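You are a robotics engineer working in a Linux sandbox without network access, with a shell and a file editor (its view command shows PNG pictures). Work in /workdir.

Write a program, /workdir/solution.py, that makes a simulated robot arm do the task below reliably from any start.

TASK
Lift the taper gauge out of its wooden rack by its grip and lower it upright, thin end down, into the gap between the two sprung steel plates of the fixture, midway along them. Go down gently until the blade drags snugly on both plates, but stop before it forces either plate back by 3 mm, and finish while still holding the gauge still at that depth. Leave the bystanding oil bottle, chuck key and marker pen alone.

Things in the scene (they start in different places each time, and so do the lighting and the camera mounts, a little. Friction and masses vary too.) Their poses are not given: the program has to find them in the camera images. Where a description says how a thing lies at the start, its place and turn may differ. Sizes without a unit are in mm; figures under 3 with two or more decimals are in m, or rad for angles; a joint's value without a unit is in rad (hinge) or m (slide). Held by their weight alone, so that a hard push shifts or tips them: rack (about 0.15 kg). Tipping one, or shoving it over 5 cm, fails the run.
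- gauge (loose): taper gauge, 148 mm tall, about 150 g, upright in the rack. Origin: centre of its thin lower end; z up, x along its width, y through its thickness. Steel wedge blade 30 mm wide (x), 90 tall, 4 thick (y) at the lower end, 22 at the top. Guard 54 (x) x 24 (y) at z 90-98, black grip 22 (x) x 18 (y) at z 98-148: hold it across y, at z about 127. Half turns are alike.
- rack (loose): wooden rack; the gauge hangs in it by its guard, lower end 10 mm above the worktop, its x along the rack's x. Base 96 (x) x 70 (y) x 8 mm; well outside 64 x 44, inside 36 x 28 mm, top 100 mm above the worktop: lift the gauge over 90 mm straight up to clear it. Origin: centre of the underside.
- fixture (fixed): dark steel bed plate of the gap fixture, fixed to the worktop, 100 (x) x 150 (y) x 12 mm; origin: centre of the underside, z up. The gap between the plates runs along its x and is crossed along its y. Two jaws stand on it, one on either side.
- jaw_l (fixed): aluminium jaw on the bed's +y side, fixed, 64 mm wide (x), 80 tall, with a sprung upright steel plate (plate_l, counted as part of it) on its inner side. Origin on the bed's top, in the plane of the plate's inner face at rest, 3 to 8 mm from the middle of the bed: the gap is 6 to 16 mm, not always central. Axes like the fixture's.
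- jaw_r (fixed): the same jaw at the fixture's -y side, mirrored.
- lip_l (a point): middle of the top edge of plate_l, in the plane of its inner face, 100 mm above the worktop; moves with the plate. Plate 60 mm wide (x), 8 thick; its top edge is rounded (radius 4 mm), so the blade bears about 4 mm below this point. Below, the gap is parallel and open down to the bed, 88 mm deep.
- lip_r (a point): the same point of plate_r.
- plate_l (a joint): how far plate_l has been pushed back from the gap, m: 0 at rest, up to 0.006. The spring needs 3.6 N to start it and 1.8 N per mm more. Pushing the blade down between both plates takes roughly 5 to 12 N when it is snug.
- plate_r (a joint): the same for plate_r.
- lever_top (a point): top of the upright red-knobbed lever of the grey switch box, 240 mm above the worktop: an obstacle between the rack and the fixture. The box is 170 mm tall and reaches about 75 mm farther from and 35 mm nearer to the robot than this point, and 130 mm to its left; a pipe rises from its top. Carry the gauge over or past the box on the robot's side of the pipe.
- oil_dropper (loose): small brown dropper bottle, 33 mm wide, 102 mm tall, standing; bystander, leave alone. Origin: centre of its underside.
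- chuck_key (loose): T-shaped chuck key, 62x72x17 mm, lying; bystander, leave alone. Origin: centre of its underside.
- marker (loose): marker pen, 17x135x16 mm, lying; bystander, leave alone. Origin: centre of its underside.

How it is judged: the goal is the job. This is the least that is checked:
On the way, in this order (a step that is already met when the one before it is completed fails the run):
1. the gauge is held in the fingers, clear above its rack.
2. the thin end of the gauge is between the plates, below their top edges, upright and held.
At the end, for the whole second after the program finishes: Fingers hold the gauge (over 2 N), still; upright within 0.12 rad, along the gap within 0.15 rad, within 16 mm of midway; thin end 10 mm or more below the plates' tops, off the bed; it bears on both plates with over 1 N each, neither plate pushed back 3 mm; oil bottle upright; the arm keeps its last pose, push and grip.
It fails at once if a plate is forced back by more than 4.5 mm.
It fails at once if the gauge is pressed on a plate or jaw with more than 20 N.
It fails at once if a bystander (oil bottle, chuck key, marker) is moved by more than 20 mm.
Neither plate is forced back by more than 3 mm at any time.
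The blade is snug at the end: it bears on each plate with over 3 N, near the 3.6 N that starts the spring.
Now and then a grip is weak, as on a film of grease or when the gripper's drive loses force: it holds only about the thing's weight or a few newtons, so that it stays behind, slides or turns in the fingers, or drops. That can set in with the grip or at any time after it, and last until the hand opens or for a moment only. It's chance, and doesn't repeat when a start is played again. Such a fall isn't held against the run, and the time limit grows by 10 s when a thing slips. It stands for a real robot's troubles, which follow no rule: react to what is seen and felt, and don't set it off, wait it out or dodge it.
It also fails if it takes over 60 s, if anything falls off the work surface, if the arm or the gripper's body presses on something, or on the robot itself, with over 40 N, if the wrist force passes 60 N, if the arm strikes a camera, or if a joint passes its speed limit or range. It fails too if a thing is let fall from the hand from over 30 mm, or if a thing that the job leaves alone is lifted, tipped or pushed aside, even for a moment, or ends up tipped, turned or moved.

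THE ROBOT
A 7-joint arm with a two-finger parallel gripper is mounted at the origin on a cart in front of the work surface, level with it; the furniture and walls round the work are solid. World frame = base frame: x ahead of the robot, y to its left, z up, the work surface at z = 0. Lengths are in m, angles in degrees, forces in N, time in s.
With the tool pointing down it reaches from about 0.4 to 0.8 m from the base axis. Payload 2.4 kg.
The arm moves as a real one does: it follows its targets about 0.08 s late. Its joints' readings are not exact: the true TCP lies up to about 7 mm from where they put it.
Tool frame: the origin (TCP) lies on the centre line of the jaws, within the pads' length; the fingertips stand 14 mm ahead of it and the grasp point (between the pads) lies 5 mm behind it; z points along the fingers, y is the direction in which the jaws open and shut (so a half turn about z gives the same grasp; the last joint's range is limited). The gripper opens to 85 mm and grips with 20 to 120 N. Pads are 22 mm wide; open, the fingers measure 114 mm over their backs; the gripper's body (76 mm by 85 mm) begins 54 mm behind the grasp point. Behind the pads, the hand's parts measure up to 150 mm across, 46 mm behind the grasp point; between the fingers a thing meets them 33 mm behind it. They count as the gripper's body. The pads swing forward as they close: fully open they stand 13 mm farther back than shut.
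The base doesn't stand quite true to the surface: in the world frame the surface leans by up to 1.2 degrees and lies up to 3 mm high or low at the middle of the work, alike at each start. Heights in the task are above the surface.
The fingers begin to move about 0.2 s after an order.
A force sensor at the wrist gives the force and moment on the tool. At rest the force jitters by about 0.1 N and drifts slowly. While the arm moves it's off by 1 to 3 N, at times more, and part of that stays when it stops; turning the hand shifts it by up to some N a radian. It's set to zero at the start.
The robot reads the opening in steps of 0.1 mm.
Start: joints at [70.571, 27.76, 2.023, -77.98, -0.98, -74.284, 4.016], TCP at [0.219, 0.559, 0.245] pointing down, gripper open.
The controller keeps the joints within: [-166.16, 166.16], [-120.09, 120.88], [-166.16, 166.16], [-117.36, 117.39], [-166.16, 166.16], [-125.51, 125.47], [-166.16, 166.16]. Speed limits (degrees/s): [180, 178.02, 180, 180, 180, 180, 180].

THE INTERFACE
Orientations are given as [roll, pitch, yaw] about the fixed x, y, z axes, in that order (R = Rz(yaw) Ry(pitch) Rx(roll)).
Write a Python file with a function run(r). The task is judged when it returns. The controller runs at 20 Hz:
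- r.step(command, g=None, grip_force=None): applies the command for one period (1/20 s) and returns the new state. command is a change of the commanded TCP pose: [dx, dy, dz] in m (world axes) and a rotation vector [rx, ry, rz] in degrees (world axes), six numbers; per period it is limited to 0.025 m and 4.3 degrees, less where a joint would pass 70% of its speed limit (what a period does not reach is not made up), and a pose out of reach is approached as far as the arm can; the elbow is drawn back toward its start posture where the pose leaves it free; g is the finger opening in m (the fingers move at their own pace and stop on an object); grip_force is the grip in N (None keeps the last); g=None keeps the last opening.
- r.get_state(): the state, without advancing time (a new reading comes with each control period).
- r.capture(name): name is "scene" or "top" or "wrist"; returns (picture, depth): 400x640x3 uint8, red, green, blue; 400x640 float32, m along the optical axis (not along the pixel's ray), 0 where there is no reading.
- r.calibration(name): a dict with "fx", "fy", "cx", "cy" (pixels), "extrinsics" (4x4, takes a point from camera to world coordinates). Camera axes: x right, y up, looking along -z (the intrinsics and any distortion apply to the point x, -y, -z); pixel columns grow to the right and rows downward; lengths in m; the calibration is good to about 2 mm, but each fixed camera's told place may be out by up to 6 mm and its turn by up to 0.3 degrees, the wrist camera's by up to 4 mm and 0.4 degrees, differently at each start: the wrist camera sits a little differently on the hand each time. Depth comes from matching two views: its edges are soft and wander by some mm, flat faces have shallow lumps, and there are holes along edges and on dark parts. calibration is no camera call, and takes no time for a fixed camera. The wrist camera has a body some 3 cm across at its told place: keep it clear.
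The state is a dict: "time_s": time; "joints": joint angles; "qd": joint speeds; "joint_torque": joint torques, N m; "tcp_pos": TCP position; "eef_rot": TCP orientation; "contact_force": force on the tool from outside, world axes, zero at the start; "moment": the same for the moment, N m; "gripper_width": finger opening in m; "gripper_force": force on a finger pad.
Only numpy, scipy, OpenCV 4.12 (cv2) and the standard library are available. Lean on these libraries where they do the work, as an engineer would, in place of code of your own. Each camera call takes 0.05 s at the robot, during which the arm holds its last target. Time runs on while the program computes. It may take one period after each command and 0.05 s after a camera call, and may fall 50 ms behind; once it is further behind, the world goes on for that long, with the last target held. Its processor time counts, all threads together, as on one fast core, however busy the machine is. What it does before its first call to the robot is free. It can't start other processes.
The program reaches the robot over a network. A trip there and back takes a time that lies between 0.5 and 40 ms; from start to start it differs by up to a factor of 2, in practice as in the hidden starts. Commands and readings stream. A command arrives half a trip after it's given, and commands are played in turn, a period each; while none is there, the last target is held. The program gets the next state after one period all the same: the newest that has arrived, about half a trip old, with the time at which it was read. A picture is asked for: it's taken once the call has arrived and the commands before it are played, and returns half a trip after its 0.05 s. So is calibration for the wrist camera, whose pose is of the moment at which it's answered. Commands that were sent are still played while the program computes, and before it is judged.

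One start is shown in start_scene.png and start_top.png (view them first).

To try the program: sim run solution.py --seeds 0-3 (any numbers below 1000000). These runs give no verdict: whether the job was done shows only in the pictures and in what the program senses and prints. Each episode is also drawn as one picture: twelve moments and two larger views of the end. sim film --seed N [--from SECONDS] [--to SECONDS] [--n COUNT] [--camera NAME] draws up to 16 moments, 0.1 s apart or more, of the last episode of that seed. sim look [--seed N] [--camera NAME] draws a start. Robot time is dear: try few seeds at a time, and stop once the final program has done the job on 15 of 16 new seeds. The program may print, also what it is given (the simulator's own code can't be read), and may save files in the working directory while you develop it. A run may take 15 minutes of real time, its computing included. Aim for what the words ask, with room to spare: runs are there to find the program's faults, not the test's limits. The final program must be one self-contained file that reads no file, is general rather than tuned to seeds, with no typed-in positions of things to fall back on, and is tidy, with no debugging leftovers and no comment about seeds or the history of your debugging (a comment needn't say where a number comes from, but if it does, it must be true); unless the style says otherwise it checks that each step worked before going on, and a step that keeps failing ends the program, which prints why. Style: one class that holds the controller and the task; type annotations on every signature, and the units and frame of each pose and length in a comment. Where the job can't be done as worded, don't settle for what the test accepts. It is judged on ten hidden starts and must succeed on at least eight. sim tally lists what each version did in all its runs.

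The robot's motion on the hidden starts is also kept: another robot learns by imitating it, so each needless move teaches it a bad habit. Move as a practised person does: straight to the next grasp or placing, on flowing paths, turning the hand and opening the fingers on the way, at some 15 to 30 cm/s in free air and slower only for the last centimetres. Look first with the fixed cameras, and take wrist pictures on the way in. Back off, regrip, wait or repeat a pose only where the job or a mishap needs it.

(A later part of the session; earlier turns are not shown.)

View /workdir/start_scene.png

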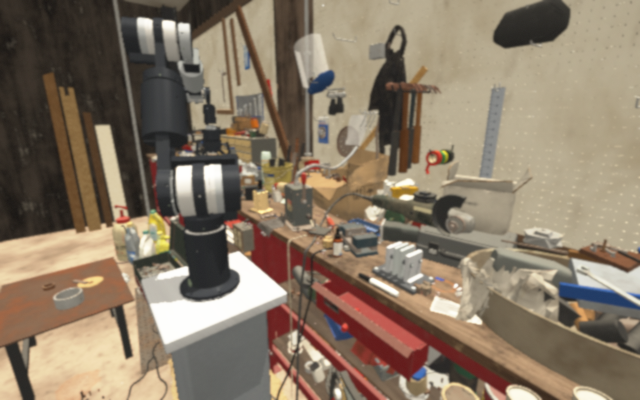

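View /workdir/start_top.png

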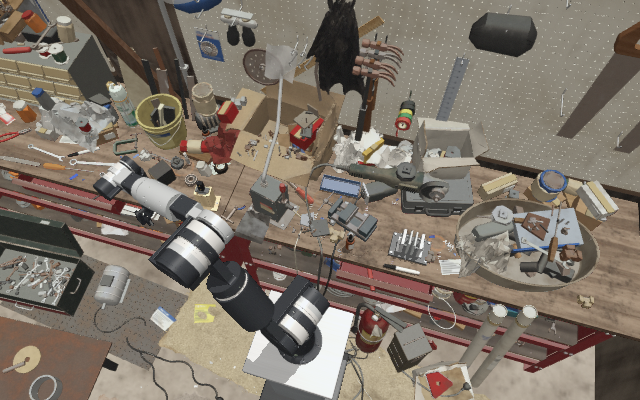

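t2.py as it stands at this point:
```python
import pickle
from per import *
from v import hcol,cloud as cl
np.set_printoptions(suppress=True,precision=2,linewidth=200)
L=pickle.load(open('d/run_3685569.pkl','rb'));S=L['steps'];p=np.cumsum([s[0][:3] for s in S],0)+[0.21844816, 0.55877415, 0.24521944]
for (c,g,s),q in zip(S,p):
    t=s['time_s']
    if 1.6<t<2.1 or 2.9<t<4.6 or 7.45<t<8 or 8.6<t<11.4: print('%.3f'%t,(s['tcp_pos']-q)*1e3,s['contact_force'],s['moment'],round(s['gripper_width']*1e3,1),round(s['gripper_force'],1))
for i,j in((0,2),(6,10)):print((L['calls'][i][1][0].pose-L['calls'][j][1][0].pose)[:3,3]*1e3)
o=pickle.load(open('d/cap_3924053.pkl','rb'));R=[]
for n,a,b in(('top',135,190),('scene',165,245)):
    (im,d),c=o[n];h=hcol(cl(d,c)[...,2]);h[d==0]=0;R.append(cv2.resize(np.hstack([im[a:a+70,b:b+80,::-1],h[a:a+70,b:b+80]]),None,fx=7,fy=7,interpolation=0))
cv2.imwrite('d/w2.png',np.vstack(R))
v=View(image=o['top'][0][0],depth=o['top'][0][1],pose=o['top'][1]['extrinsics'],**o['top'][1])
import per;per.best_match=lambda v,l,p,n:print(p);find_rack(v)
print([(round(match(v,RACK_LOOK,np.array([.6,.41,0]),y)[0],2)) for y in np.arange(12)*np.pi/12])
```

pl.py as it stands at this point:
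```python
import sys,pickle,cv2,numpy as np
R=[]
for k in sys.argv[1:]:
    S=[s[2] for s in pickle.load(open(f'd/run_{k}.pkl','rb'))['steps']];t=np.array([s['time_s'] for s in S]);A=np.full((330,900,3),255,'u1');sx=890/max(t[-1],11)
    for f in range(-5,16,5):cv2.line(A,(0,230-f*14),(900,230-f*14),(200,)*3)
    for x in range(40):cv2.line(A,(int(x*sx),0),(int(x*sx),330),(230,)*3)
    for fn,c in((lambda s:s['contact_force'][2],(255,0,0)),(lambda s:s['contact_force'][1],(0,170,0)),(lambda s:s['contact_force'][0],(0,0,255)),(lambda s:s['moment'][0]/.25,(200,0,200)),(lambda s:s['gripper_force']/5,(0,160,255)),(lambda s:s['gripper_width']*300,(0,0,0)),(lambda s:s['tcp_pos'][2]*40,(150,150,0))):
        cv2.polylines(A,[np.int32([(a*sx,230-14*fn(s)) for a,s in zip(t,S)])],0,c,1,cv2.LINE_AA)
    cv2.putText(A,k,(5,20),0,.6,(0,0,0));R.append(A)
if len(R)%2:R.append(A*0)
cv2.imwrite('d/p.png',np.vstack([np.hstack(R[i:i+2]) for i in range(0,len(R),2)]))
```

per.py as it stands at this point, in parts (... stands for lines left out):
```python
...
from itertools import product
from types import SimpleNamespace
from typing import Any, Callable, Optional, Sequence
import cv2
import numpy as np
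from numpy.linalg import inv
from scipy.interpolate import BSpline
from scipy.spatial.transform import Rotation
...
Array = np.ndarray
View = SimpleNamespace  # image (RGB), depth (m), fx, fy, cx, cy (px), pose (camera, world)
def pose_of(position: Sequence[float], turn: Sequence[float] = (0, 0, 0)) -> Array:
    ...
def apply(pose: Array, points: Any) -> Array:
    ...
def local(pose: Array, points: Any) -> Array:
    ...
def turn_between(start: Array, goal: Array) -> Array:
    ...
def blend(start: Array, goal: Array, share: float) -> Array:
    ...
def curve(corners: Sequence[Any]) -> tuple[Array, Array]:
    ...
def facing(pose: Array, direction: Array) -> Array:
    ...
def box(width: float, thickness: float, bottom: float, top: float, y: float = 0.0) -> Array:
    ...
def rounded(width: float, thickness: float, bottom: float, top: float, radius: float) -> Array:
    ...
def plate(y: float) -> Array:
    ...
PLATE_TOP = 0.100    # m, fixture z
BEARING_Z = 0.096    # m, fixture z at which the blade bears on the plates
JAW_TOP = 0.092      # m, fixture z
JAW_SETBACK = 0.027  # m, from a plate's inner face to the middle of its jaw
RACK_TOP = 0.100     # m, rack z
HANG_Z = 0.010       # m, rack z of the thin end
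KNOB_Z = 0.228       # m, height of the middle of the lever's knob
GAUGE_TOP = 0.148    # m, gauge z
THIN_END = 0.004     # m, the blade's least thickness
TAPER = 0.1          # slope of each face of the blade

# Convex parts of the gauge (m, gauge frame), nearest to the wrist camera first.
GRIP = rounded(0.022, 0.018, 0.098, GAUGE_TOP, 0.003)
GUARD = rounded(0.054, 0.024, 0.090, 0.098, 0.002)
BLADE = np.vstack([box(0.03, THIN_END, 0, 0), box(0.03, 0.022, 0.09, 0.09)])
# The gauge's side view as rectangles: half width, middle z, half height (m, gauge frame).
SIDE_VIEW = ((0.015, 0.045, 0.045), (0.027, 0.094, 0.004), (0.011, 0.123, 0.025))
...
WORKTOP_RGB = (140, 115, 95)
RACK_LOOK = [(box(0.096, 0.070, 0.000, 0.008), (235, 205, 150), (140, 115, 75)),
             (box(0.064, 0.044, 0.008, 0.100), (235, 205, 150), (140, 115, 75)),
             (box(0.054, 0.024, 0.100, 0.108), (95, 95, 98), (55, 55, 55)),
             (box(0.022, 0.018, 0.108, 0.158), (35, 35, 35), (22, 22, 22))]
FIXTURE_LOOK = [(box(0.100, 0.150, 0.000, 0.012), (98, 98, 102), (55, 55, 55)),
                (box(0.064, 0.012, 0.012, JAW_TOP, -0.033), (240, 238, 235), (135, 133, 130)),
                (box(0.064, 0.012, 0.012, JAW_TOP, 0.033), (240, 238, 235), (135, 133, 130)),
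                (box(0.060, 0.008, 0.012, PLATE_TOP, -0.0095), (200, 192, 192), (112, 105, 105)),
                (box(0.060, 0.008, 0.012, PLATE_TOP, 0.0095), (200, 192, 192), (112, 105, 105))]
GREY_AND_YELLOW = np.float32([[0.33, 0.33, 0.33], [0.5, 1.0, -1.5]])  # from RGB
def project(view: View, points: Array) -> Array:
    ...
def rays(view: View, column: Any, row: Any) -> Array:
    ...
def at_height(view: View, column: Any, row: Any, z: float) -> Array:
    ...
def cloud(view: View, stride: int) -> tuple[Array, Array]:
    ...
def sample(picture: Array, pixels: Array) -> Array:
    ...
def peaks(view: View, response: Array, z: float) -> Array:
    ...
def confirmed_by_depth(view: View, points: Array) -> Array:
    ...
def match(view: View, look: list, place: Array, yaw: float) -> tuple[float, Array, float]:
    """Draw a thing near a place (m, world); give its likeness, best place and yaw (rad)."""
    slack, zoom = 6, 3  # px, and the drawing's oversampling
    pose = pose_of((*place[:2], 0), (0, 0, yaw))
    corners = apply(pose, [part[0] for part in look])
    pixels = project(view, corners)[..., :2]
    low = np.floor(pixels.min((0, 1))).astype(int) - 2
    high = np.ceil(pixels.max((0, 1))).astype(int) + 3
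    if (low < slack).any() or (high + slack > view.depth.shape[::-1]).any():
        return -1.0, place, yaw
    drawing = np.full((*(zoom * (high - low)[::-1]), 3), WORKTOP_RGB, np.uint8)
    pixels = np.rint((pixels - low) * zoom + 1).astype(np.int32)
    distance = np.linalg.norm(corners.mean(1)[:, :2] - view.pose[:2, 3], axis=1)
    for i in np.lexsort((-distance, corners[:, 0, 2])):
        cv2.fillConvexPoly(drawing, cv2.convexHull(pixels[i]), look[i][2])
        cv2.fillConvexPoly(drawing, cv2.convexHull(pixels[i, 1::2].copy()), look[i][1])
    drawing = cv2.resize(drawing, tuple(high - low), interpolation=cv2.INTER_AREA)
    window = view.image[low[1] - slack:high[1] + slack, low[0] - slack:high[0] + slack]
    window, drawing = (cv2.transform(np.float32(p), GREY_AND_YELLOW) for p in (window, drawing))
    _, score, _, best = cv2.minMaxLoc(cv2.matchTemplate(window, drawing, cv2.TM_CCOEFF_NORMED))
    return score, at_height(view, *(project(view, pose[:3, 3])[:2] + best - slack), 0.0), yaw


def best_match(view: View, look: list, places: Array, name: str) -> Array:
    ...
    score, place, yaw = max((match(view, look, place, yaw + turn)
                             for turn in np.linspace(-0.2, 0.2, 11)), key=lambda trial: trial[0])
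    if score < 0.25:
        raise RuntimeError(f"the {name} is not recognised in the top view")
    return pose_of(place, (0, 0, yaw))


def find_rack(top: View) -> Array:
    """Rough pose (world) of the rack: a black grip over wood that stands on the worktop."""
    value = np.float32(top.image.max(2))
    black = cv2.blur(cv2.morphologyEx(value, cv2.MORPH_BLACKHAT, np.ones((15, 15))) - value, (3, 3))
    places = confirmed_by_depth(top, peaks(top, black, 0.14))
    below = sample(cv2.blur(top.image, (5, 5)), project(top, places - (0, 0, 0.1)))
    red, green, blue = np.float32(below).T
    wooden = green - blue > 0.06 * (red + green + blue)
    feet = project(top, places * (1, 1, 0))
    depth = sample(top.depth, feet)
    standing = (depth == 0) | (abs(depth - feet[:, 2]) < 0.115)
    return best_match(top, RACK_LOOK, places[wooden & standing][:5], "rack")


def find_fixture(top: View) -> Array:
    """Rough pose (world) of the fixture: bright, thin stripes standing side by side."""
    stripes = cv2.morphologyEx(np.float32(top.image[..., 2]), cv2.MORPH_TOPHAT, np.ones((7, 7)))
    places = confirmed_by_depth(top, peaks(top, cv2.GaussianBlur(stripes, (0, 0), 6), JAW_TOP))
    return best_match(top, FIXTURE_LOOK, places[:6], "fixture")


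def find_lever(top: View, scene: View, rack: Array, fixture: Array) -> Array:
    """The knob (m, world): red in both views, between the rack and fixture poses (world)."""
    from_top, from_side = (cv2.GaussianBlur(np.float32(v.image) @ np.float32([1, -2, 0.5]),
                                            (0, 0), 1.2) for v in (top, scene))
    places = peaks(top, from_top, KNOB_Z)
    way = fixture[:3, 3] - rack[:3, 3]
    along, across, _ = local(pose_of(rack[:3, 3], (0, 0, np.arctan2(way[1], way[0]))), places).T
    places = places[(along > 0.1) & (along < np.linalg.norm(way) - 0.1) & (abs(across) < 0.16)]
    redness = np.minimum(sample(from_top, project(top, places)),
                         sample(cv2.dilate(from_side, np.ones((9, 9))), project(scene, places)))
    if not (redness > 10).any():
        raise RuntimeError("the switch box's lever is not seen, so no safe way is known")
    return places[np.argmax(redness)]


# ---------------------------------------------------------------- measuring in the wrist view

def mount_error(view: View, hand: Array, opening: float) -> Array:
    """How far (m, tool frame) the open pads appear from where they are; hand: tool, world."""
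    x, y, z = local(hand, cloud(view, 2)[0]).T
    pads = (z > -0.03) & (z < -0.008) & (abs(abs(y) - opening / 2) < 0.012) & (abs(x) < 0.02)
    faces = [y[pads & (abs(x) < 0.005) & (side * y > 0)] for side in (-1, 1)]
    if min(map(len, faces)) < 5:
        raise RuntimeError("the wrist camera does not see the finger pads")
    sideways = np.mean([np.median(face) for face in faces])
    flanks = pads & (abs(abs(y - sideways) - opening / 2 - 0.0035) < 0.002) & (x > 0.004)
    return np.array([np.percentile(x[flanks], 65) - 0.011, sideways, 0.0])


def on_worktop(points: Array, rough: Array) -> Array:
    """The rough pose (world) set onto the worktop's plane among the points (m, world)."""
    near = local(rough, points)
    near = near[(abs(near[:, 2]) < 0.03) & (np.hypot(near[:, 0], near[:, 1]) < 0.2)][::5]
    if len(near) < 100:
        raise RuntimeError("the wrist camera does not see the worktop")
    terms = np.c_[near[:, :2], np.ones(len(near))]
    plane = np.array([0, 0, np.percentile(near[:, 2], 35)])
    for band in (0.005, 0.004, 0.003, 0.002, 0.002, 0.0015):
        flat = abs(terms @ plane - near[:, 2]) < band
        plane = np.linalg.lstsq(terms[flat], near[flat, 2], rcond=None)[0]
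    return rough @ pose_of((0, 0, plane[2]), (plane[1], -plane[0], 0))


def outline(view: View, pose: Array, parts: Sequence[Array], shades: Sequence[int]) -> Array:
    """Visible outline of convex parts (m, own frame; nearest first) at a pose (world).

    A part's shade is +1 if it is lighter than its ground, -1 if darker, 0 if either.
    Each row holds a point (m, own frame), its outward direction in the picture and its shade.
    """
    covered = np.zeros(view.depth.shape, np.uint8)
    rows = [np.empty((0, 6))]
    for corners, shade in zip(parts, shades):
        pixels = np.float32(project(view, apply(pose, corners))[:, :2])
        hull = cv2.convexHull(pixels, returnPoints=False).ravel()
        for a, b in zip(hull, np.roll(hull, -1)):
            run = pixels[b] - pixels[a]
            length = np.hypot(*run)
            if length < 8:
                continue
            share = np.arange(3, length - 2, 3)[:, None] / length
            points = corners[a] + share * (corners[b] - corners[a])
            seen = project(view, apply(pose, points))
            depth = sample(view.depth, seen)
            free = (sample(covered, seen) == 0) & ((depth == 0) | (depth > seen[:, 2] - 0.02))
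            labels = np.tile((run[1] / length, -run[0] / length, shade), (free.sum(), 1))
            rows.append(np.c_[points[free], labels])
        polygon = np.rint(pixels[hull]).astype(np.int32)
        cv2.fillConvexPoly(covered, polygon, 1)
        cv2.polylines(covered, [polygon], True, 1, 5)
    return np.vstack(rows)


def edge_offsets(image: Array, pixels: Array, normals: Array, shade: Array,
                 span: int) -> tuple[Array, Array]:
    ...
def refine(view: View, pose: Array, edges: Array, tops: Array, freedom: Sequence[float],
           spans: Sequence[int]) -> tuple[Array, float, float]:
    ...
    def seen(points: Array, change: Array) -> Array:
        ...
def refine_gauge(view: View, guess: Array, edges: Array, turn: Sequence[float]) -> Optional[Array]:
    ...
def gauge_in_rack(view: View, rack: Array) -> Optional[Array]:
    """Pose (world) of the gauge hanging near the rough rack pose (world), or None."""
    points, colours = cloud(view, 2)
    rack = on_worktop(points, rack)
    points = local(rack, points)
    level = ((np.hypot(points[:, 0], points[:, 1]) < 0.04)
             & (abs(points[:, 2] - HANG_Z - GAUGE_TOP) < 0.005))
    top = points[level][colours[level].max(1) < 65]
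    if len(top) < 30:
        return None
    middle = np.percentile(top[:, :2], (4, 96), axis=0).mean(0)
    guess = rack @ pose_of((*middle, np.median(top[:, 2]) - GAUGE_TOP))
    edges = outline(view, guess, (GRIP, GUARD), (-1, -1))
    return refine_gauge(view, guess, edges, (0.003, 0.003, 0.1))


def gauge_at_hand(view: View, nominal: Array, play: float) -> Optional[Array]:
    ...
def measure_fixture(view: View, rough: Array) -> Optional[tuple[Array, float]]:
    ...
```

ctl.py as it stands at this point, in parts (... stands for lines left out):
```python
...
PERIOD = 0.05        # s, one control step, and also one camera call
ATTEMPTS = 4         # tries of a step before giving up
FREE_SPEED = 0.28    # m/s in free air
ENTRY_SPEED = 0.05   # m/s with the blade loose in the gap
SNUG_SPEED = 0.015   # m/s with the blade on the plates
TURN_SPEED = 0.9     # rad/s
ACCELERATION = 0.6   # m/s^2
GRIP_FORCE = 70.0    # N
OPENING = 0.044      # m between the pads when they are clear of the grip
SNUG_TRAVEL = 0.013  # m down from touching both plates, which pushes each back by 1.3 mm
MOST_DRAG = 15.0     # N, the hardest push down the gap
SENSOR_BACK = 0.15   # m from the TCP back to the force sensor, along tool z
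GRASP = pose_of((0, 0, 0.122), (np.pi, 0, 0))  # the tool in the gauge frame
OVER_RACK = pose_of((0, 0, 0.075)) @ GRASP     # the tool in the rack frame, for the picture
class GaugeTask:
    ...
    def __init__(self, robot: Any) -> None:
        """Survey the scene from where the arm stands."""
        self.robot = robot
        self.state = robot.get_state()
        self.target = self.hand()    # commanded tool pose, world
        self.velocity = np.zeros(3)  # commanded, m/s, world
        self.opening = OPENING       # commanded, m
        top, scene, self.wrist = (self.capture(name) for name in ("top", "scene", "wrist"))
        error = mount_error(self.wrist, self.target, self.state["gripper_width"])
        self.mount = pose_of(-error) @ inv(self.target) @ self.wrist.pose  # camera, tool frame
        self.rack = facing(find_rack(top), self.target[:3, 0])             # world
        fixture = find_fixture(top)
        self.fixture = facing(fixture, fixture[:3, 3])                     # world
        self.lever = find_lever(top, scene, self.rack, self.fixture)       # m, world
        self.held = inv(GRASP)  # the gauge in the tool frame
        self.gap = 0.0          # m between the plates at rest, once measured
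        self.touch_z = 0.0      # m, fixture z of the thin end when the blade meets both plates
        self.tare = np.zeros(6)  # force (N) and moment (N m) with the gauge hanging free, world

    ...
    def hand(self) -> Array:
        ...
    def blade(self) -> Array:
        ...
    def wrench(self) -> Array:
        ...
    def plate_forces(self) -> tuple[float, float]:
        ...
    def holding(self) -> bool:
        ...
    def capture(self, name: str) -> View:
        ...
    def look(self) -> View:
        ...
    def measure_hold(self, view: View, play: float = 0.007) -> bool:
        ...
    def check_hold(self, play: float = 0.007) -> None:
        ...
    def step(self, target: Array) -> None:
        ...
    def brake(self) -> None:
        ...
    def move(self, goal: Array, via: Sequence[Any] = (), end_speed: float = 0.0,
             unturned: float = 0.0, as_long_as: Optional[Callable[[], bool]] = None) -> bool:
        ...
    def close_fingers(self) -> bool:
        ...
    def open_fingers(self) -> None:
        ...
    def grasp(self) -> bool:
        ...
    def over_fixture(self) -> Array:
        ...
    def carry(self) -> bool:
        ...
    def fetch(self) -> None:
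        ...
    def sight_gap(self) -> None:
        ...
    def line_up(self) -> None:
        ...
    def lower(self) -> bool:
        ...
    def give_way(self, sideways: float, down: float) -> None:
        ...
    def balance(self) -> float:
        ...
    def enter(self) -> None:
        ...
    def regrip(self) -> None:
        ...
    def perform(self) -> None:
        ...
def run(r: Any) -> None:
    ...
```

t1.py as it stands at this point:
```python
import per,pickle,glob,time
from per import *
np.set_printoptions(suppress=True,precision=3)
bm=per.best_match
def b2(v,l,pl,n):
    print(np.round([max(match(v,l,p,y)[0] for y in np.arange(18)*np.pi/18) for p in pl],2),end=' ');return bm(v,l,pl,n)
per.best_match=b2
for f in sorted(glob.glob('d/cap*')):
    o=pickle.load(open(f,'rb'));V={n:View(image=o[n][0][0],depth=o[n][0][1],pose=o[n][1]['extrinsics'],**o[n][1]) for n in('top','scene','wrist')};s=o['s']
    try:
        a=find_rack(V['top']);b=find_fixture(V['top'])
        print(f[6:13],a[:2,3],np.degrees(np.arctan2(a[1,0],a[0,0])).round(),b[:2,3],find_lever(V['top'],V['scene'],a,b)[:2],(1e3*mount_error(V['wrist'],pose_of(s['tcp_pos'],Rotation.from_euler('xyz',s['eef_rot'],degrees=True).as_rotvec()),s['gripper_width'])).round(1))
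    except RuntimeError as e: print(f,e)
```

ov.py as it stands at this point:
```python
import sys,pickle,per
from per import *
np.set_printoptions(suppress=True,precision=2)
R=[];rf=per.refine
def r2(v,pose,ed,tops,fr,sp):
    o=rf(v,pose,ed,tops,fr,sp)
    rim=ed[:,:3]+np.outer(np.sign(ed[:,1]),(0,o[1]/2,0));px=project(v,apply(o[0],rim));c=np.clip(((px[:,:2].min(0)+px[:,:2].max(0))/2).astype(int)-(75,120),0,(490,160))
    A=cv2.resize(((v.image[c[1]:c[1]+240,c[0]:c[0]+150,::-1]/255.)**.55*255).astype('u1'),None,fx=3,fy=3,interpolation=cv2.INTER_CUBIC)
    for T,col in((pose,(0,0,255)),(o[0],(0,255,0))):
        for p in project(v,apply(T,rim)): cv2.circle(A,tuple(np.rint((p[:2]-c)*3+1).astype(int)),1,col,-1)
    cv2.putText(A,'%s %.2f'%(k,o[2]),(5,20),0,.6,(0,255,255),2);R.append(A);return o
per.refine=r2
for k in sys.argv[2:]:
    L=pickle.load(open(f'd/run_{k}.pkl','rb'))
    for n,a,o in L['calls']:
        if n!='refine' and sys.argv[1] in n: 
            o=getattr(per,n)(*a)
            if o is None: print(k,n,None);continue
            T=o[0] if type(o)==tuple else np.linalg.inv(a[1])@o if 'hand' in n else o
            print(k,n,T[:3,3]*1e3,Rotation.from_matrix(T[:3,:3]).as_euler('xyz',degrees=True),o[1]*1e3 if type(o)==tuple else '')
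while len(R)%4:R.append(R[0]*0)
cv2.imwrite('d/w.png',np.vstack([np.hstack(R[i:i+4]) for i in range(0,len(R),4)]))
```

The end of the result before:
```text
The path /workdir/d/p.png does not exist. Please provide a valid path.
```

```bash
cd /workdir; sed -i 's/max(t\[-1\],11)/max([*t,11])/' pl.py; python3 pl.py 3677353 3934858 3857101 3686066 3945683 3958686 3808954; python3 ov.py _ 3808954 3686066 3857101; python3 t2.py | tail -5; ls -la *.py
```

View /workdir/d/p.png

View /workdir/d/w.png

```text
3808954 gauge_in_rack [489.16 412.81  10.64] [  0.08  -0.94 107.41] 
3808954 measure_fixture [ 486.64 -319.09  -11.89] [  1.52   0.2  -20.04] 12.605084886627818
3808954 gauge_at_hand [ 3.75  2.42 -0.5 ] [ 0.21 -2.36 -0.02] 
3808954 gauge_at_hand [ 4.4   0.82 -0.91] [ 0.23 -2.84  0.07] 
3686066 gauge_in_rack [571.92 422.74  13.79] [ -0.1   -0.79 104.08] 
3686066 measure_fixture [ 494.24 -317.37  -10.14] [  1.25   0.32 -15.5 ] 11.633695244373525
3686066 gauge_at_hand [ 0.18 -0.13 -1.34] [-0.09 -0.23  0.03] 
3686066 gauge_at_hand [-0.01 -0.1  -1.06] [-0.06 -0.07  0.02] 
3857101 gauge_in_rack [459.72 507.46  16.76] [ 0.4  -0.81 84.64] 
3857101 measure_fixture [ 491.51 -330.18   -7.58] [ 1.48 -0.02 -6.65] 10.986888883194139
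3857101 gauge_at_hand [ 0.32 -0.18 -0.99] [-0.02 -0.28 -0.02] 
3857101 gauge_at_hand [ 0.03 -0.21 -0.81] [-0.07 -0.08  0.01] 
[-0.87 -0.14  0.13]
[[0.58 0.41 0.14]
 [0.54 0.39 0.14]
 [0.74 0.19 0.14]]
[0.18, 0.21, 0.25, 0.32, 0.34, 0.26, 0.2, 0.19, 0.2, 0.2, 0.2, 0.18]
-rw-r--r-- 1 agent agent   334 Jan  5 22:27 cap.py
-rw-r--r-- 1 agent agent  4694 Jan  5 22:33 co.py
-rw-r--r-- 1 agent agent 14941 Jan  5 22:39 ctl.py
-rw-r--r-- 1 agent agent 39803 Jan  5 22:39 dev.py
-rw-r--r-- 1 agent agent   772 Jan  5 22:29 ex1.py
-rw-r--r-- 1 agent agent  1318 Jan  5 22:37 har.py
-rw-r--r-- 1 agent agent  1291 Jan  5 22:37 ov.py
-rw-r--r-- 1 agent agent 23544 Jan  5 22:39 per.py
-rw-r--r-- 1 agent agent   950 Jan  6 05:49 pl.py
-rw-r--r-- 1 agent agent 38485 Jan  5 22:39 solution.py
-rw-r--r-- 1 agent agent   836 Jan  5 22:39 t1.py
-rw-r--r-- 1 agent agent  1130 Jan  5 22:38 t2.py
-rw-r--r-- 1 agent agent  1469 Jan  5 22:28 v.py
-rw-r--r-- 1 agent agent   692 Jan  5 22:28 v2.py
-rw-r--r-- 1 agent agent   911 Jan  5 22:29 v3.py
-rw-r--r-- 1 agent agent   932 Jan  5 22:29 v4.py
-rw-r--r-- 1 agent agent   822 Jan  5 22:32 v5.py
```

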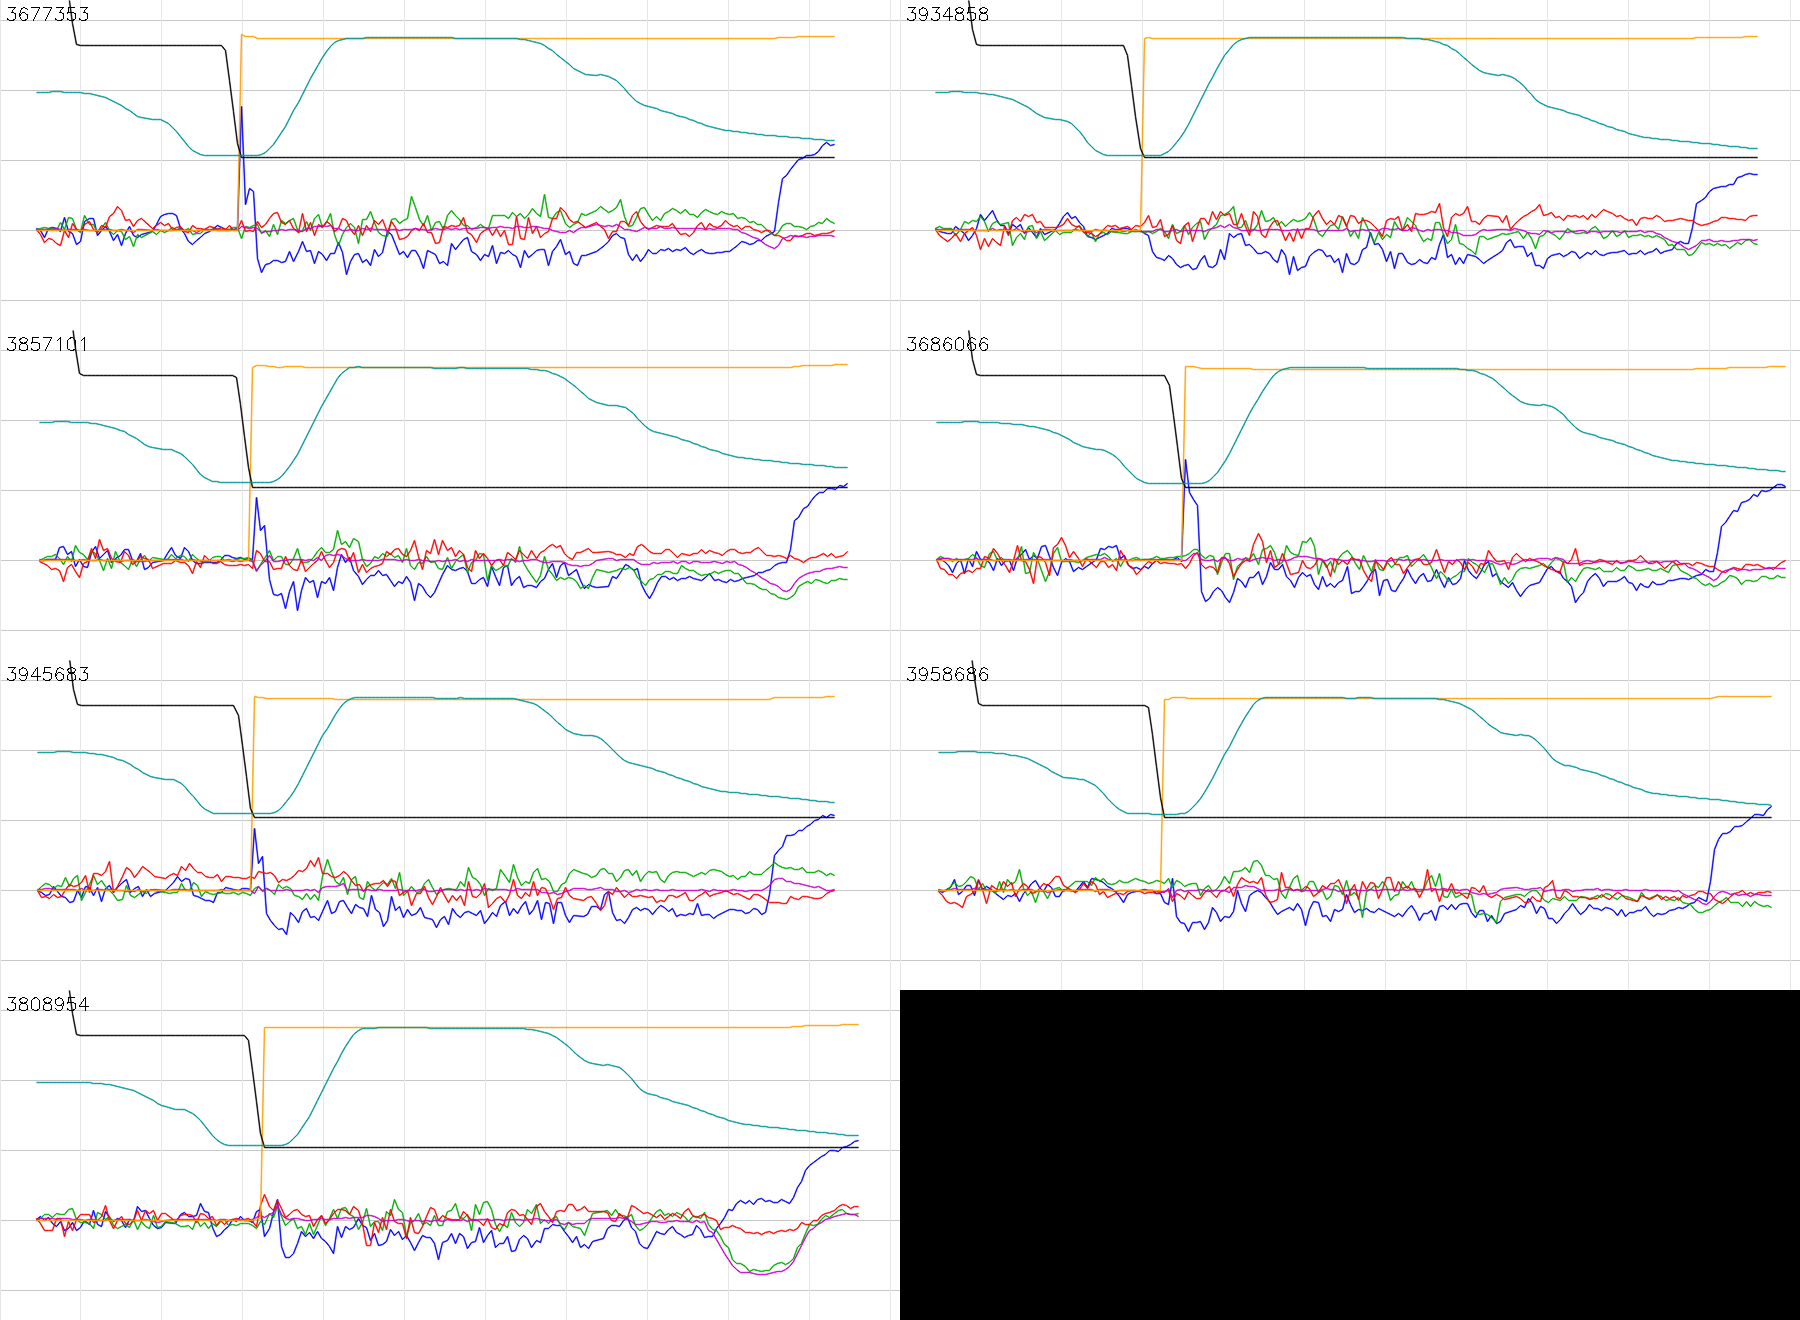

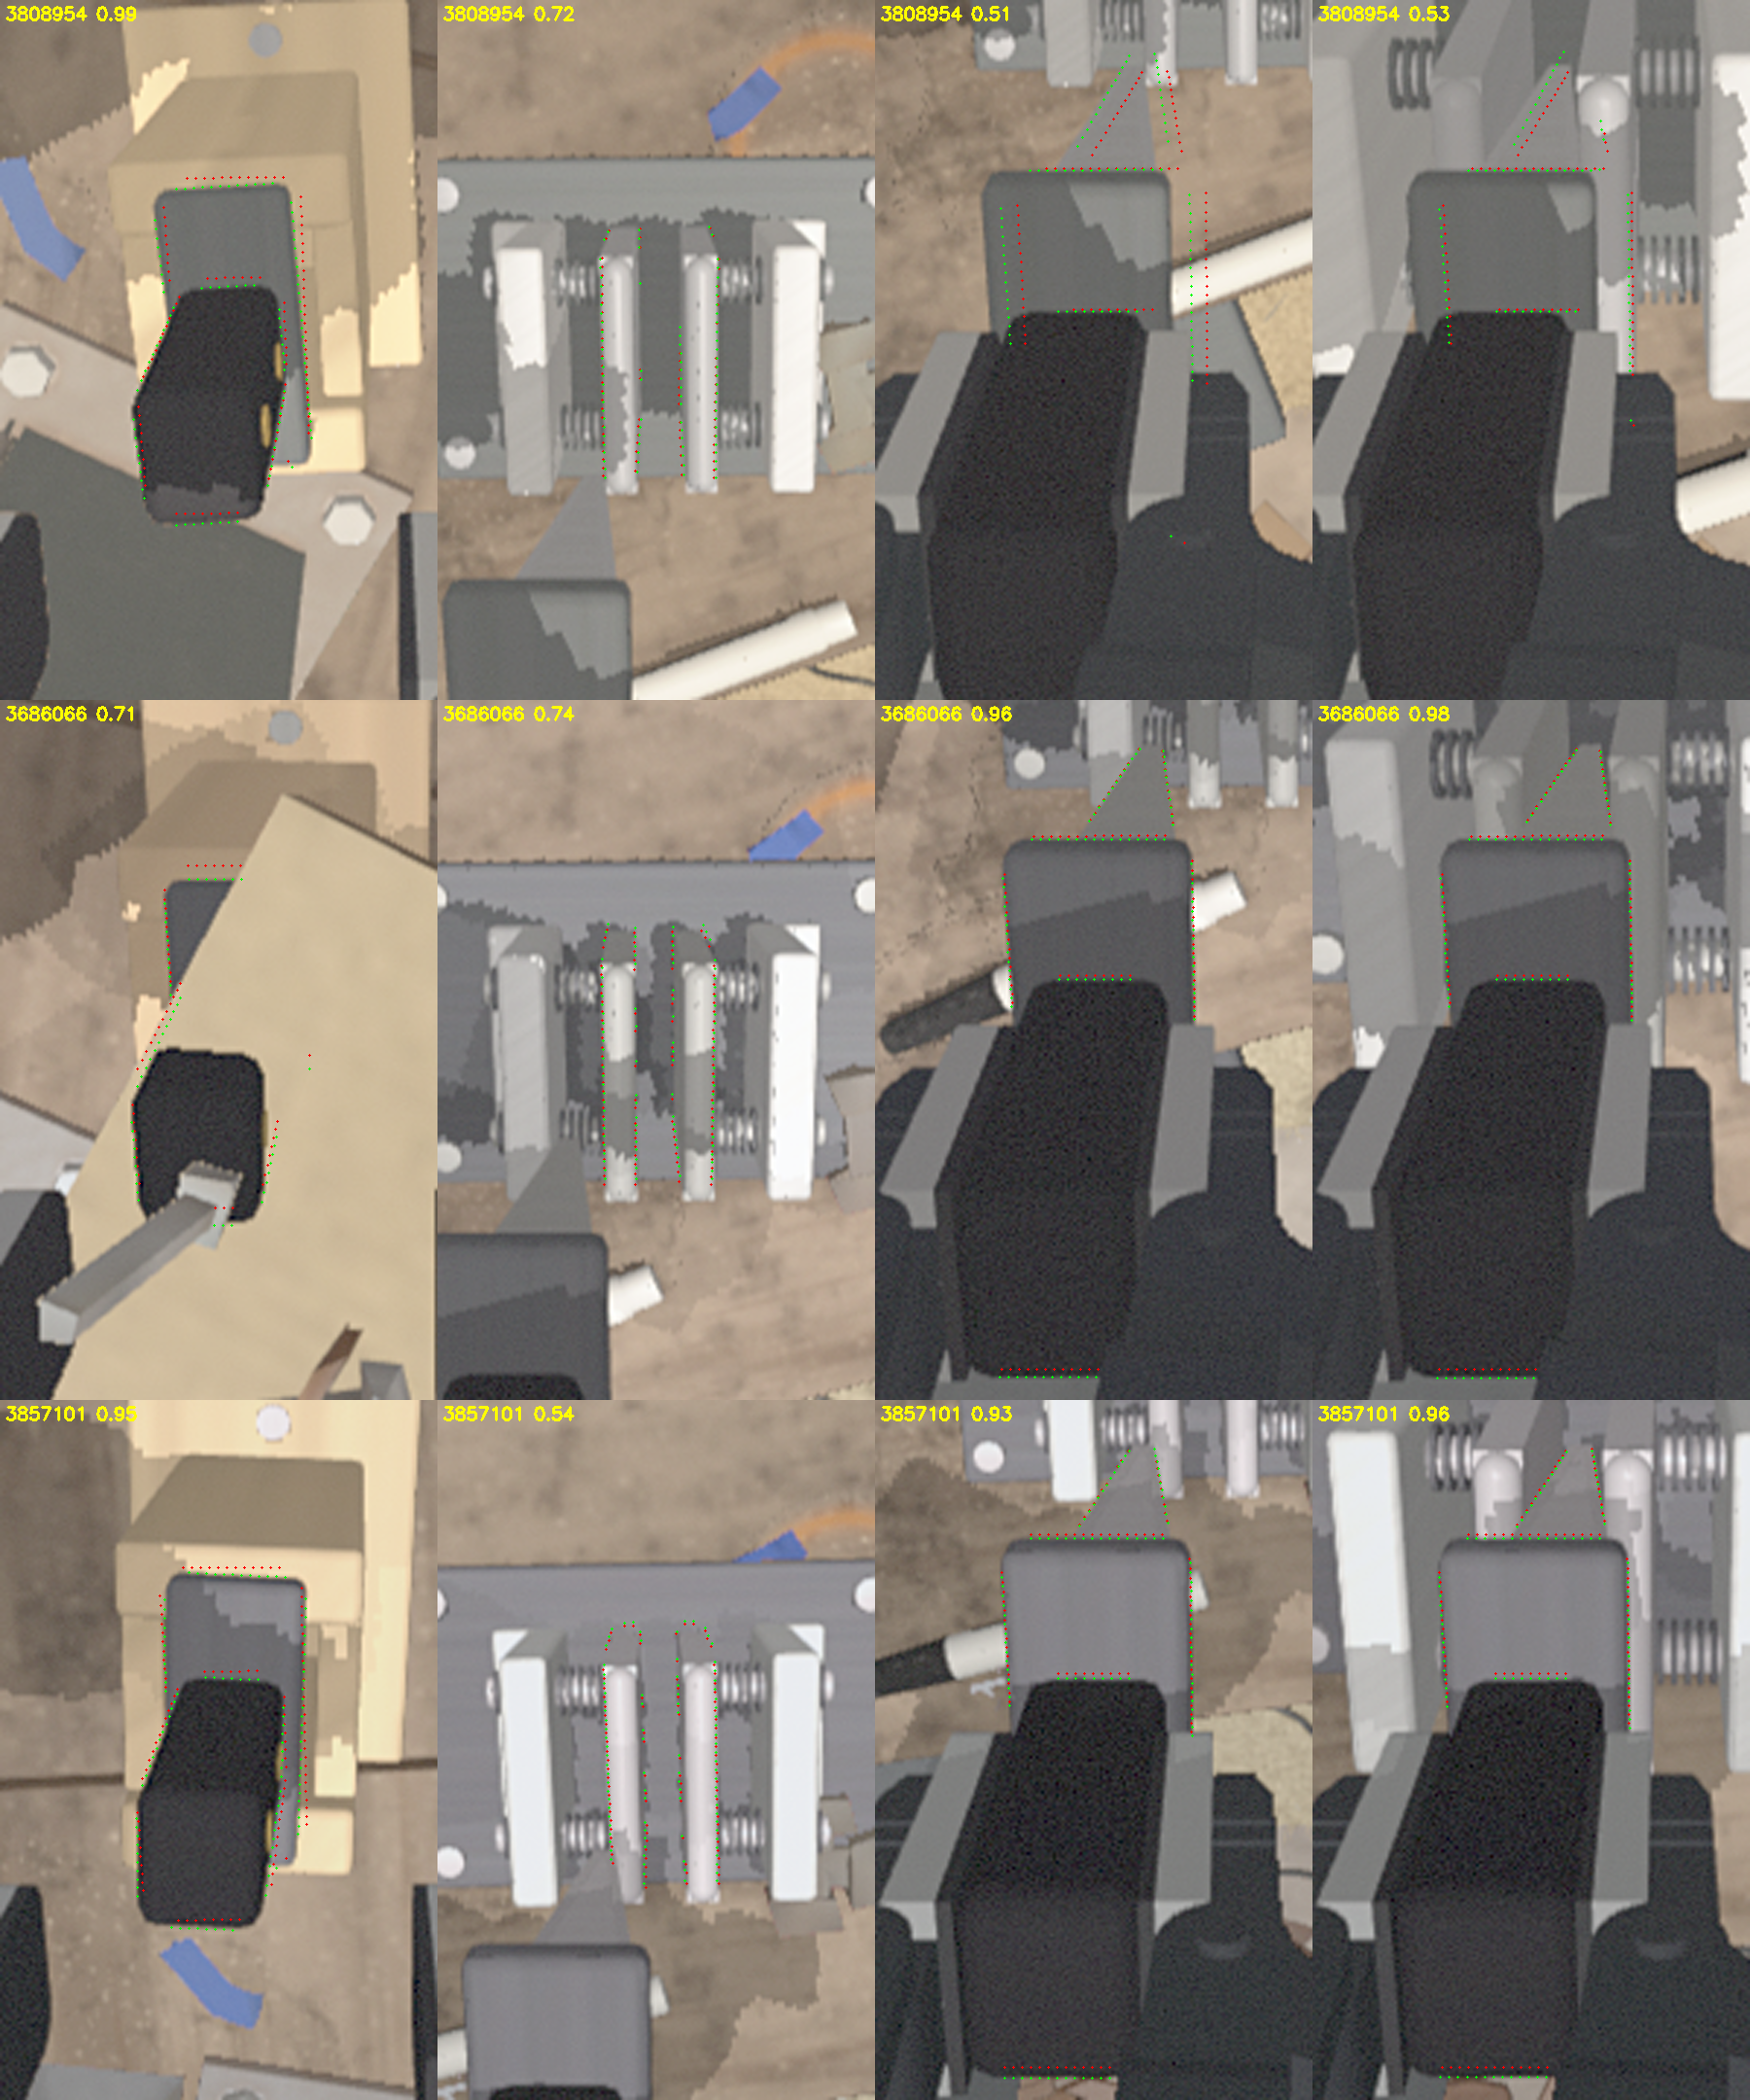

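```bash
cd /workdir; python3 - <<'E'
s=open('per.py').read()
a=s.index("    x, y, z = local(hand, cloud(view, 2)[0]).T");b=s.index('def on_worktop')
s=s[:a]+'''    x, y, z = local(hand, cloud(view, 1)[0]).T
    pads = (z > -0.028) & (z < -0.01) & (abs(abs(y) - opening / 2) < 0.015) & (abs(x) < 0.022)
    x, y = x[pads], y[pads]
    if min((y < 0).sum(), (y > 0).sum()) < 100:
        raise RuntimeError("the wrist camera does not see the finger pads")
    front = np.median(x[x > np.percentile(x, 97) - 0.0015])
    inner = (x < front - 0.004) & (x > front - 0.015)
    left, right = (np.percentile(side * y[inner & (side * y > 0)], 20) for side in (1, -1))
    return np.array([front - PAD_WIDTH / 2, (left - right) / 2, 0.0])


'''+s[b:]
s=s.replace("TAPER = 0.1 ","PAD_WIDTH = 0.022    # m, along tool x\nTAPER = 0.1 ")
a=s.index("def find_lever");b=s.index("# ---------------------------------------------------------------- measuring in")
s=s[:a]+'''def find_lever(top: View, scene: View) -> Array:
    """The lever's knob (m, world): the point at its height that is red in both views."""
    from_top, from_side = (cv2.GaussianBlur(np.float32(v.image) @ np.float32([1, -2, 0.5]),
                                            (0, 0), 1.2) for v in (top, scene))
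    places = confirmed_by_depth(scene, peaks(top, from_top, KNOB_Z))
    redness = np.minimum(sample(from_top, project(top, places)),
                         sample(cv2.dilate(from_side, np.ones((9, 9))), project(scene, places)))
    print(np.sort(redness)[::-1][:3].round(),end=' ') #DBG
    if not (redness > 10).any():
        raise RuntimeError("the switch box's lever is not seen, so no safe way is known")
    return places[np.argmax(redness)]


'''+s[b:]
s=s.replace('''def find_rack(top: View) -> Array:
    """Rough pose (world) of the rack: a black grip over wood that stands on the worktop."""''','''def find_rack(top: View, lever: Array, fixture: Array) -> Array:
    """Rough pose (world) of the rack: a black grip over wood that stands on the worktop.

    Seen from the fixture (m, world), it lies beyond the lever (m, world).
    """''')
s=s.replace('''    return best_match(top, RACK_LOOK, places[wooden & standing][:5], "rack")''','''    way = (lever - fixture)[:2]
    beyond = (places - lever)[:, :2] @ way / np.linalg.norm(way) > 0.1
    return best_match(top, RACK_LOOK, places[wooden & standing & beyond][:5], "rack")''')
s=s.replace("slack, zoom = 6, 3","slack, zoom = 10, 3")
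s=s.replace('''    level = ((np''','''    level = ((np''')
a=s.index("    top = points[level][colours");b=s.index("    edges = outline(view, guess, (GRIP, GUARD), (-1, -1))")
s=s[:a]+'''    points, colours = points[level], np.float32(colours[level])
    blackness = np.maximum(120 - colours.max(1) - 2 * np.ptp(colours, axis=1), 0)
    bins = np.linspace(-0.0405, 0.0405, 82)  # m, rack frame
    votes = np.histogram2d(points[:, 0], points[:, 1], (bins, bins), weights=blackness)[0]
    votes = cv2.GaussianBlur(cv2.blur(votes, (17, 21)), (0, 0), 2)  # the grip's top, in mm
    middle = bins[list(np.unravel_index(votes.argmax(), votes.shape))] + 0.0005
    top = points[(abs(points[:, :2] - middle) < 0.009).all(1) & (blackness > 0)]
    if len(top) < 30:
        return None
    guess = rack @ pose_of((*middle, np.median(top[:, 2]) - GAUGE_TOP))
'''+s[b:]
s=s.replace("seen[:, 2] - 0.02))","seen[:, 2] - 0.01))")
open('per.py','w').write(s)
s=open('ctl.py').read()
a=s.index("        self.rack = facing(find_rack");b=s.index("        self.held = inv(GRASP)")
s=s[:a]+'''        fixture = find_fixture(top)
        self.lever = find_lever(top, scene)                                # m, world
        rack = find_rack(top, self.lever, fixture[:3, 3])
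        self.rack = facing(rack, self.target[:3, 0])                       # pose, world
        self.fixture = facing(fixture, fixture[:3, 3])                     # pose, world
'''+s[b:]
open('ctl.py','w').write(s)
s=open('t1.py').read()
s=s.replace("a=find_rack(V['top']);b=find_fixture(V['top'])","b=find_fixture(V['top']);l=find_lever(V['top'],V['scene']);a=find_rack(V['top'],l,b[:3,3])").replace("find_lever(V['top'],V['scene'],a,b)","l")
open('t1.py','w').write(s)
E
python3 t1.py; cat > t3.py <<'E'
import sys,pickle,per,glob
from per import *
np.set_printoptions(suppress=True,precision=2,linewidth=200)
rf=per.refine
for f in ([f'd/run_{k}.pkl' for k in sys.argv[1:]] or sorted(glob.glob('d/run_*'))):
    L=pickle.load(open(f,'rb'));C=[c for c in L['calls'] if c[0]=='measure_fixture']
    if not C or C[-1][2] is None: continue
    _,a,(F,gap)=C[-1];h=[c for c in L['calls'] if c[0]=='gauge_at_hand' and c[1][0] is a[0]][0];dz=(inv(h[1][1])@h[2])[2,3]
    S=[s[2] for s in L['steps']];z=np.array([local(F,s['tcp_pos'])[2]-.122+dz for s in S]);fz=np.array([s['contact_force'][2] for s in S]);near=np.array([s['tcp_pos'][1]<0 for s in S]);m=np.array([s['moment']@F[:3,0]/.25 for s in S])
    t=near&(z<.112)&(z>.1);fz-=np.median(fz[t]);m-=np.median(m[t]);i=np.argmax(near&(z<.1)&(fz-.6*abs(m)>1.8))
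    out=[]
    for mode in (0,1):
        def r2(v,p,e,*k):
            if mode: e=e[abs(e[:,1])>abs(e[:,1]).max()-.004]
            o=rf(v,p,e,*k);out.append(o[2]);return o
        per.refine=r2;o=per.measure_fixture(*a);out+=[o[1]*1e3,*(local(F,apply(o[0],(0,0,.096)))*1e3-(0,0,96))]
    print(f,'felt gap %.2f'%(4+200*(.096-z[i])),np.array(out))
E
python3 t3.py; python3 ov.py rack 3677353 3934858 3857101 3686066 3945683 3958686 3808954
```

```text
[0.61 0.62 0.4  0.32 0.35 0.44] [ 45. -45. -53.] [0.61] 3634444 [0.452 0.474] 125.0 [ 0.474 -0.313] [0.448 0.188] [-0.2 -0.8  0. ]
[0.68 0.19 0.18 0.16 0.24 0.24] [ 43. -36. -49.] [0.73] 3675527 [0.437 0.503] 120.0 [ 0.508 -0.311] [0.447 0.192] [-2.1 -0.4  0. ]
[0.59 0.6  0.32 0.25 0.21 0.22] [ 42. -37. -51.] [0.69] 3677353 [0.447 0.525] 82.0 [ 0.511 -0.301] [0.442 0.19 ] [ 0.2 -0.8  0. ]
[0.62 0.31 0.15 0.24 0.29 0.4 ] [ 39.  25. -37.] [0.72] 3685569 [0.436 0.443] 82.0 [ 0.461 -0.346] [0.448 0.189] [-0.1 -0.6  0. ]
[0.62 0.61 0.16 0.21 0.4  0.18] [ 40. -37.] [0.61 0.61 0.6 ] 3686066 [0.582 0.426] 105.0 [ 0.49  -0.321] [0.454 0.199] [-0.8 -2.   0. ]
[0.6  0.58 0.19 0.4  0.27 0.15] [ 26. -36. -47.] [0.72 0.71] 3696133 [0.523 0.453] 70.0 [ 0.492 -0.32 ] [0.457 0.198] [-0.4  1.2  0. ]
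[0.63 0.13 0.27 0.14 0.26 0.25] [ 40. -51.] [0.62] 3697468 [0.544 0.433] 83.0 [ 0.455 -0.341] [0.453 0.194] [-2.9  0.6  0. ]
[0.65 0.66 0.17 0.14 0.28 0.19] [ 43. -40. -45.] [0.66] 3699447 [0.487 0.495] 72.0 [ 0.457 -0.292] [0.444 0.2  ] [-2.2 -3.3  0. ]
[0.57 0.2  0.31 0.17 0.23 0.31] [16. 10.] [0.67] 3709462 [0.477 0.469] 62.0 [ 0.472 -0.319] [0.461 0.204] [ 0.7 -0.8  0. ]
[0.6  0.33 0.23 0.21 0.2  0.28] [ 18. -36. -48.] [0.63] 3712566 [0.514 0.455] 58.0 [ 0.398 -0.31 ] [0.441 0.205] [ 2.5 -3.9  0. ]
[0.58 0.58 0.25 0.34 0.15 0.28] [ 26. -38. -43.] [0.61] 3726423 [0.427 0.456] 100.0 [ 0.446 -0.349] [0.443 0.196] [ 1.5 -1.7  0. ]
[0.67 0.68 0.24 0.23 0.36 0.4 ] [ 33. -32. -49.] [0.6] 3808954 [0.501 0.411] 105.0 [ 0.472 -0.327] [0.45  0.195] [-3.  -3.3  0. ]
[0.72 0.72 0.17 0.25 0.28 0.19] [ 40. -37. -49.] [0.73] 3815607 [0.469 0.458] 90.0 [ 0.483 -0.282] [0.449 0.193] [-0.3  1.5  0. ]
[0.71 0.16 0.13 0.16 0.26 0.25] [ 41. -48.] [0.59] 3838358 [0.551 0.423] 60.0 [ 0.48  -0.272] [0.457 0.198] [-3.3 -0.2  0. ]
[0.27 0.63 0.64 0.19 0.25 0.19] [ 24. -38. -53.] [0.63] 3857101 [0.467 0.507] 85.0 [ 0.484 -0.339] [0.452 0.197] [-0.5  0.4  0. ]
[0.76 0.74 0.18 0.33 0.24 0.22] [ 41. -39. -48.] [0.63] 3865966 [0.471 0.513] 65.0 [ 0.458 -0.275] [0.452 0.191] [-1.2 -0.4  0. ]
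[0.7  0.71 0.15 0.19 0.32 0.27] [ 24. -37.] [0.6] 3880357 [0.46  0.506] 98.0 [ 0.443 -0.273] [0.438 0.194] [-2.1 -3.2  0. ]
[0.58 0.3  0.33 0.16 0.36 0.3 ] [ 30.  13. -43.] [0.67] 3884591 [0.528 0.434] 78.0 [ 0.478 -0.345] [0.451 0.205] [-1.4 -2.8  0. ]
[0.62 0.17 0.28 0.31 0.37 0.25] [ 34. -34. -47.] [0.77] 3889124 [0.472 0.447] 80.0 [ 0.488 -0.301] [0.451 0.197] [ 1.2 -1.   0. ]
[0.56 0.54 0.15 0.33 0.33 0.2 ] [ 24. -34. -34.] [0.53] 3898100 [0.504 0.416] 80.0 [ 0.469 -0.343] [0.448 0.2  ] [ 0.4 -4.3  0. ]
[0.63 0.33 0.3  0.27 0.16 0.2 ] [ 32. -52.] [0.6] 3909303 [0.545 0.427] 58.0 [ 0.508 -0.324] [0.443 0.198] [-3.5 -1.6  0. ]
[0.57 0.33 0.3  0.26 0.4  0.28] [ 43. -38.] [0.35 0.35] 3924053 [0.573 0.417] 53.0 [ 0.422 -0.381] [0.435 0.192] [-4.2  0.1  0. ]
[0.6  0.62 0.23 0.22 0.2  0.34] [ 41. -32. -32.] [0.63] 3934858 [0.46  0.486] 58.0 [ 0.51  -0.335] [0.444 0.192] [2.2 0.3 0. ]
[0.73 0.74 0.24 0.26 0.32 0.3 ] [ 48. -40. -46.] [0.65] 3935775 [0.425 0.491] 92.0 [ 0.442 -0.257] [0.446 0.204] [-2.2  0.1  0. ]
[0.68 0.67 0.16 0.21 0.16 0.22] [ 49. -36. -47.] [0.71] 3945683 [0.476 0.489] 110.0 [ 0.479 -0.254] [0.448 0.192] [-1.4 -2.3  0. ]
[0.65 0.64 0.12 0.18 0.2  0.27] [ 39. -53.] [0.65 0.67] 3958686 [0.493 0.486] 127.0 [ 0.499 -0.324] [0.457 0.197] [-1.   0.8  0. ]
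[0.66 0.12 0.19 0.03 0.23 0.34] [ 41. -34. -49.] [0.64 0.66] 3960437 [0.501 0.495] 108.0 [ 0.473 -0.363] [0.445 0.19 ] [-2.2 -1.5  0. ]
[0.66 0.32 0.25 0.14 0.32 0.28] [41.] [0.64] 3989529 [0.555 0.435] 102.0 [ 0.48  -0.313] [0.448 0.201] [-2.5 -0.3  0. ]
d/run_3677353.pkl felt gap 11.67 [ 0.75 10.97  0.    0.   -0.    0.93 10.77 -0.51  0.08 -0.14]
d/run_3685569.pkl felt gap 8.96 [ 0.88  9.45 -0.05  0.04  0.08  0.86  9.59 -0.04  0.12  0.05]
d/run_3686066.pkl felt gap 12.13 [ 0.76 11.55  0.01  0.04  0.    0.95 11.32 -1.56  0.05  0.06]
d/run_3808954.pkl felt gap 13.33 [ 0.72 12.56 -0.01 -0.03 -0.01  0.98 12.54 -0.57 -0.06 -0.3 ]
d/run_3857101.pkl felt gap 11.75 [ 0.6  10.98 -0.42 -0.01  0.01  0.82 10.85 -1.5  -0.03 -0.29]
d/run_3934858.pkl felt gap 13.74 [ 0.8  13.2  -0.12 -0.01  0.02  0.96 13.19 -0.78 -0.01  0.02]
d/run_3945683.pkl felt gap 12.61 [ 0.77 11.98 -0.04 -0.04 -0.01  1.   11.84  0.28 -0.03  0.01]
d/run_3958686.pkl felt gap 13.15 [ 0.65 12.51 -0.35  0.02 -0.09  0.91 12.56 -0.94  0.01 -0.27]
3677353 gauge_in_rack [444.24 529.11  10.7 ] [ 0.39 -0.79 82.77] 
3934858 gauge_in_rack [454.2  495.1   11.09] [ 0.59 -0.75 58.91] 
3857101 gauge_in_rack [459.7  507.48  16.78] [ 0.41 -0.81 84.64] 
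3686066 gauge_in_rack [571.94 422.85  13.96] [ -0.1   -0.78 104.11] 
3945683 gauge_in_rack [470.18 495.3   13.98] [ -0.38  -0.89 111.33] 
3958686 gauge_in_rack [476.06 489.6   13.45] [ -0.57  -1.17 127.7 ] 
3808954 gauge_in_rack [489.15 412.8   10.64] [  0.08  -0.94 107.38]
```

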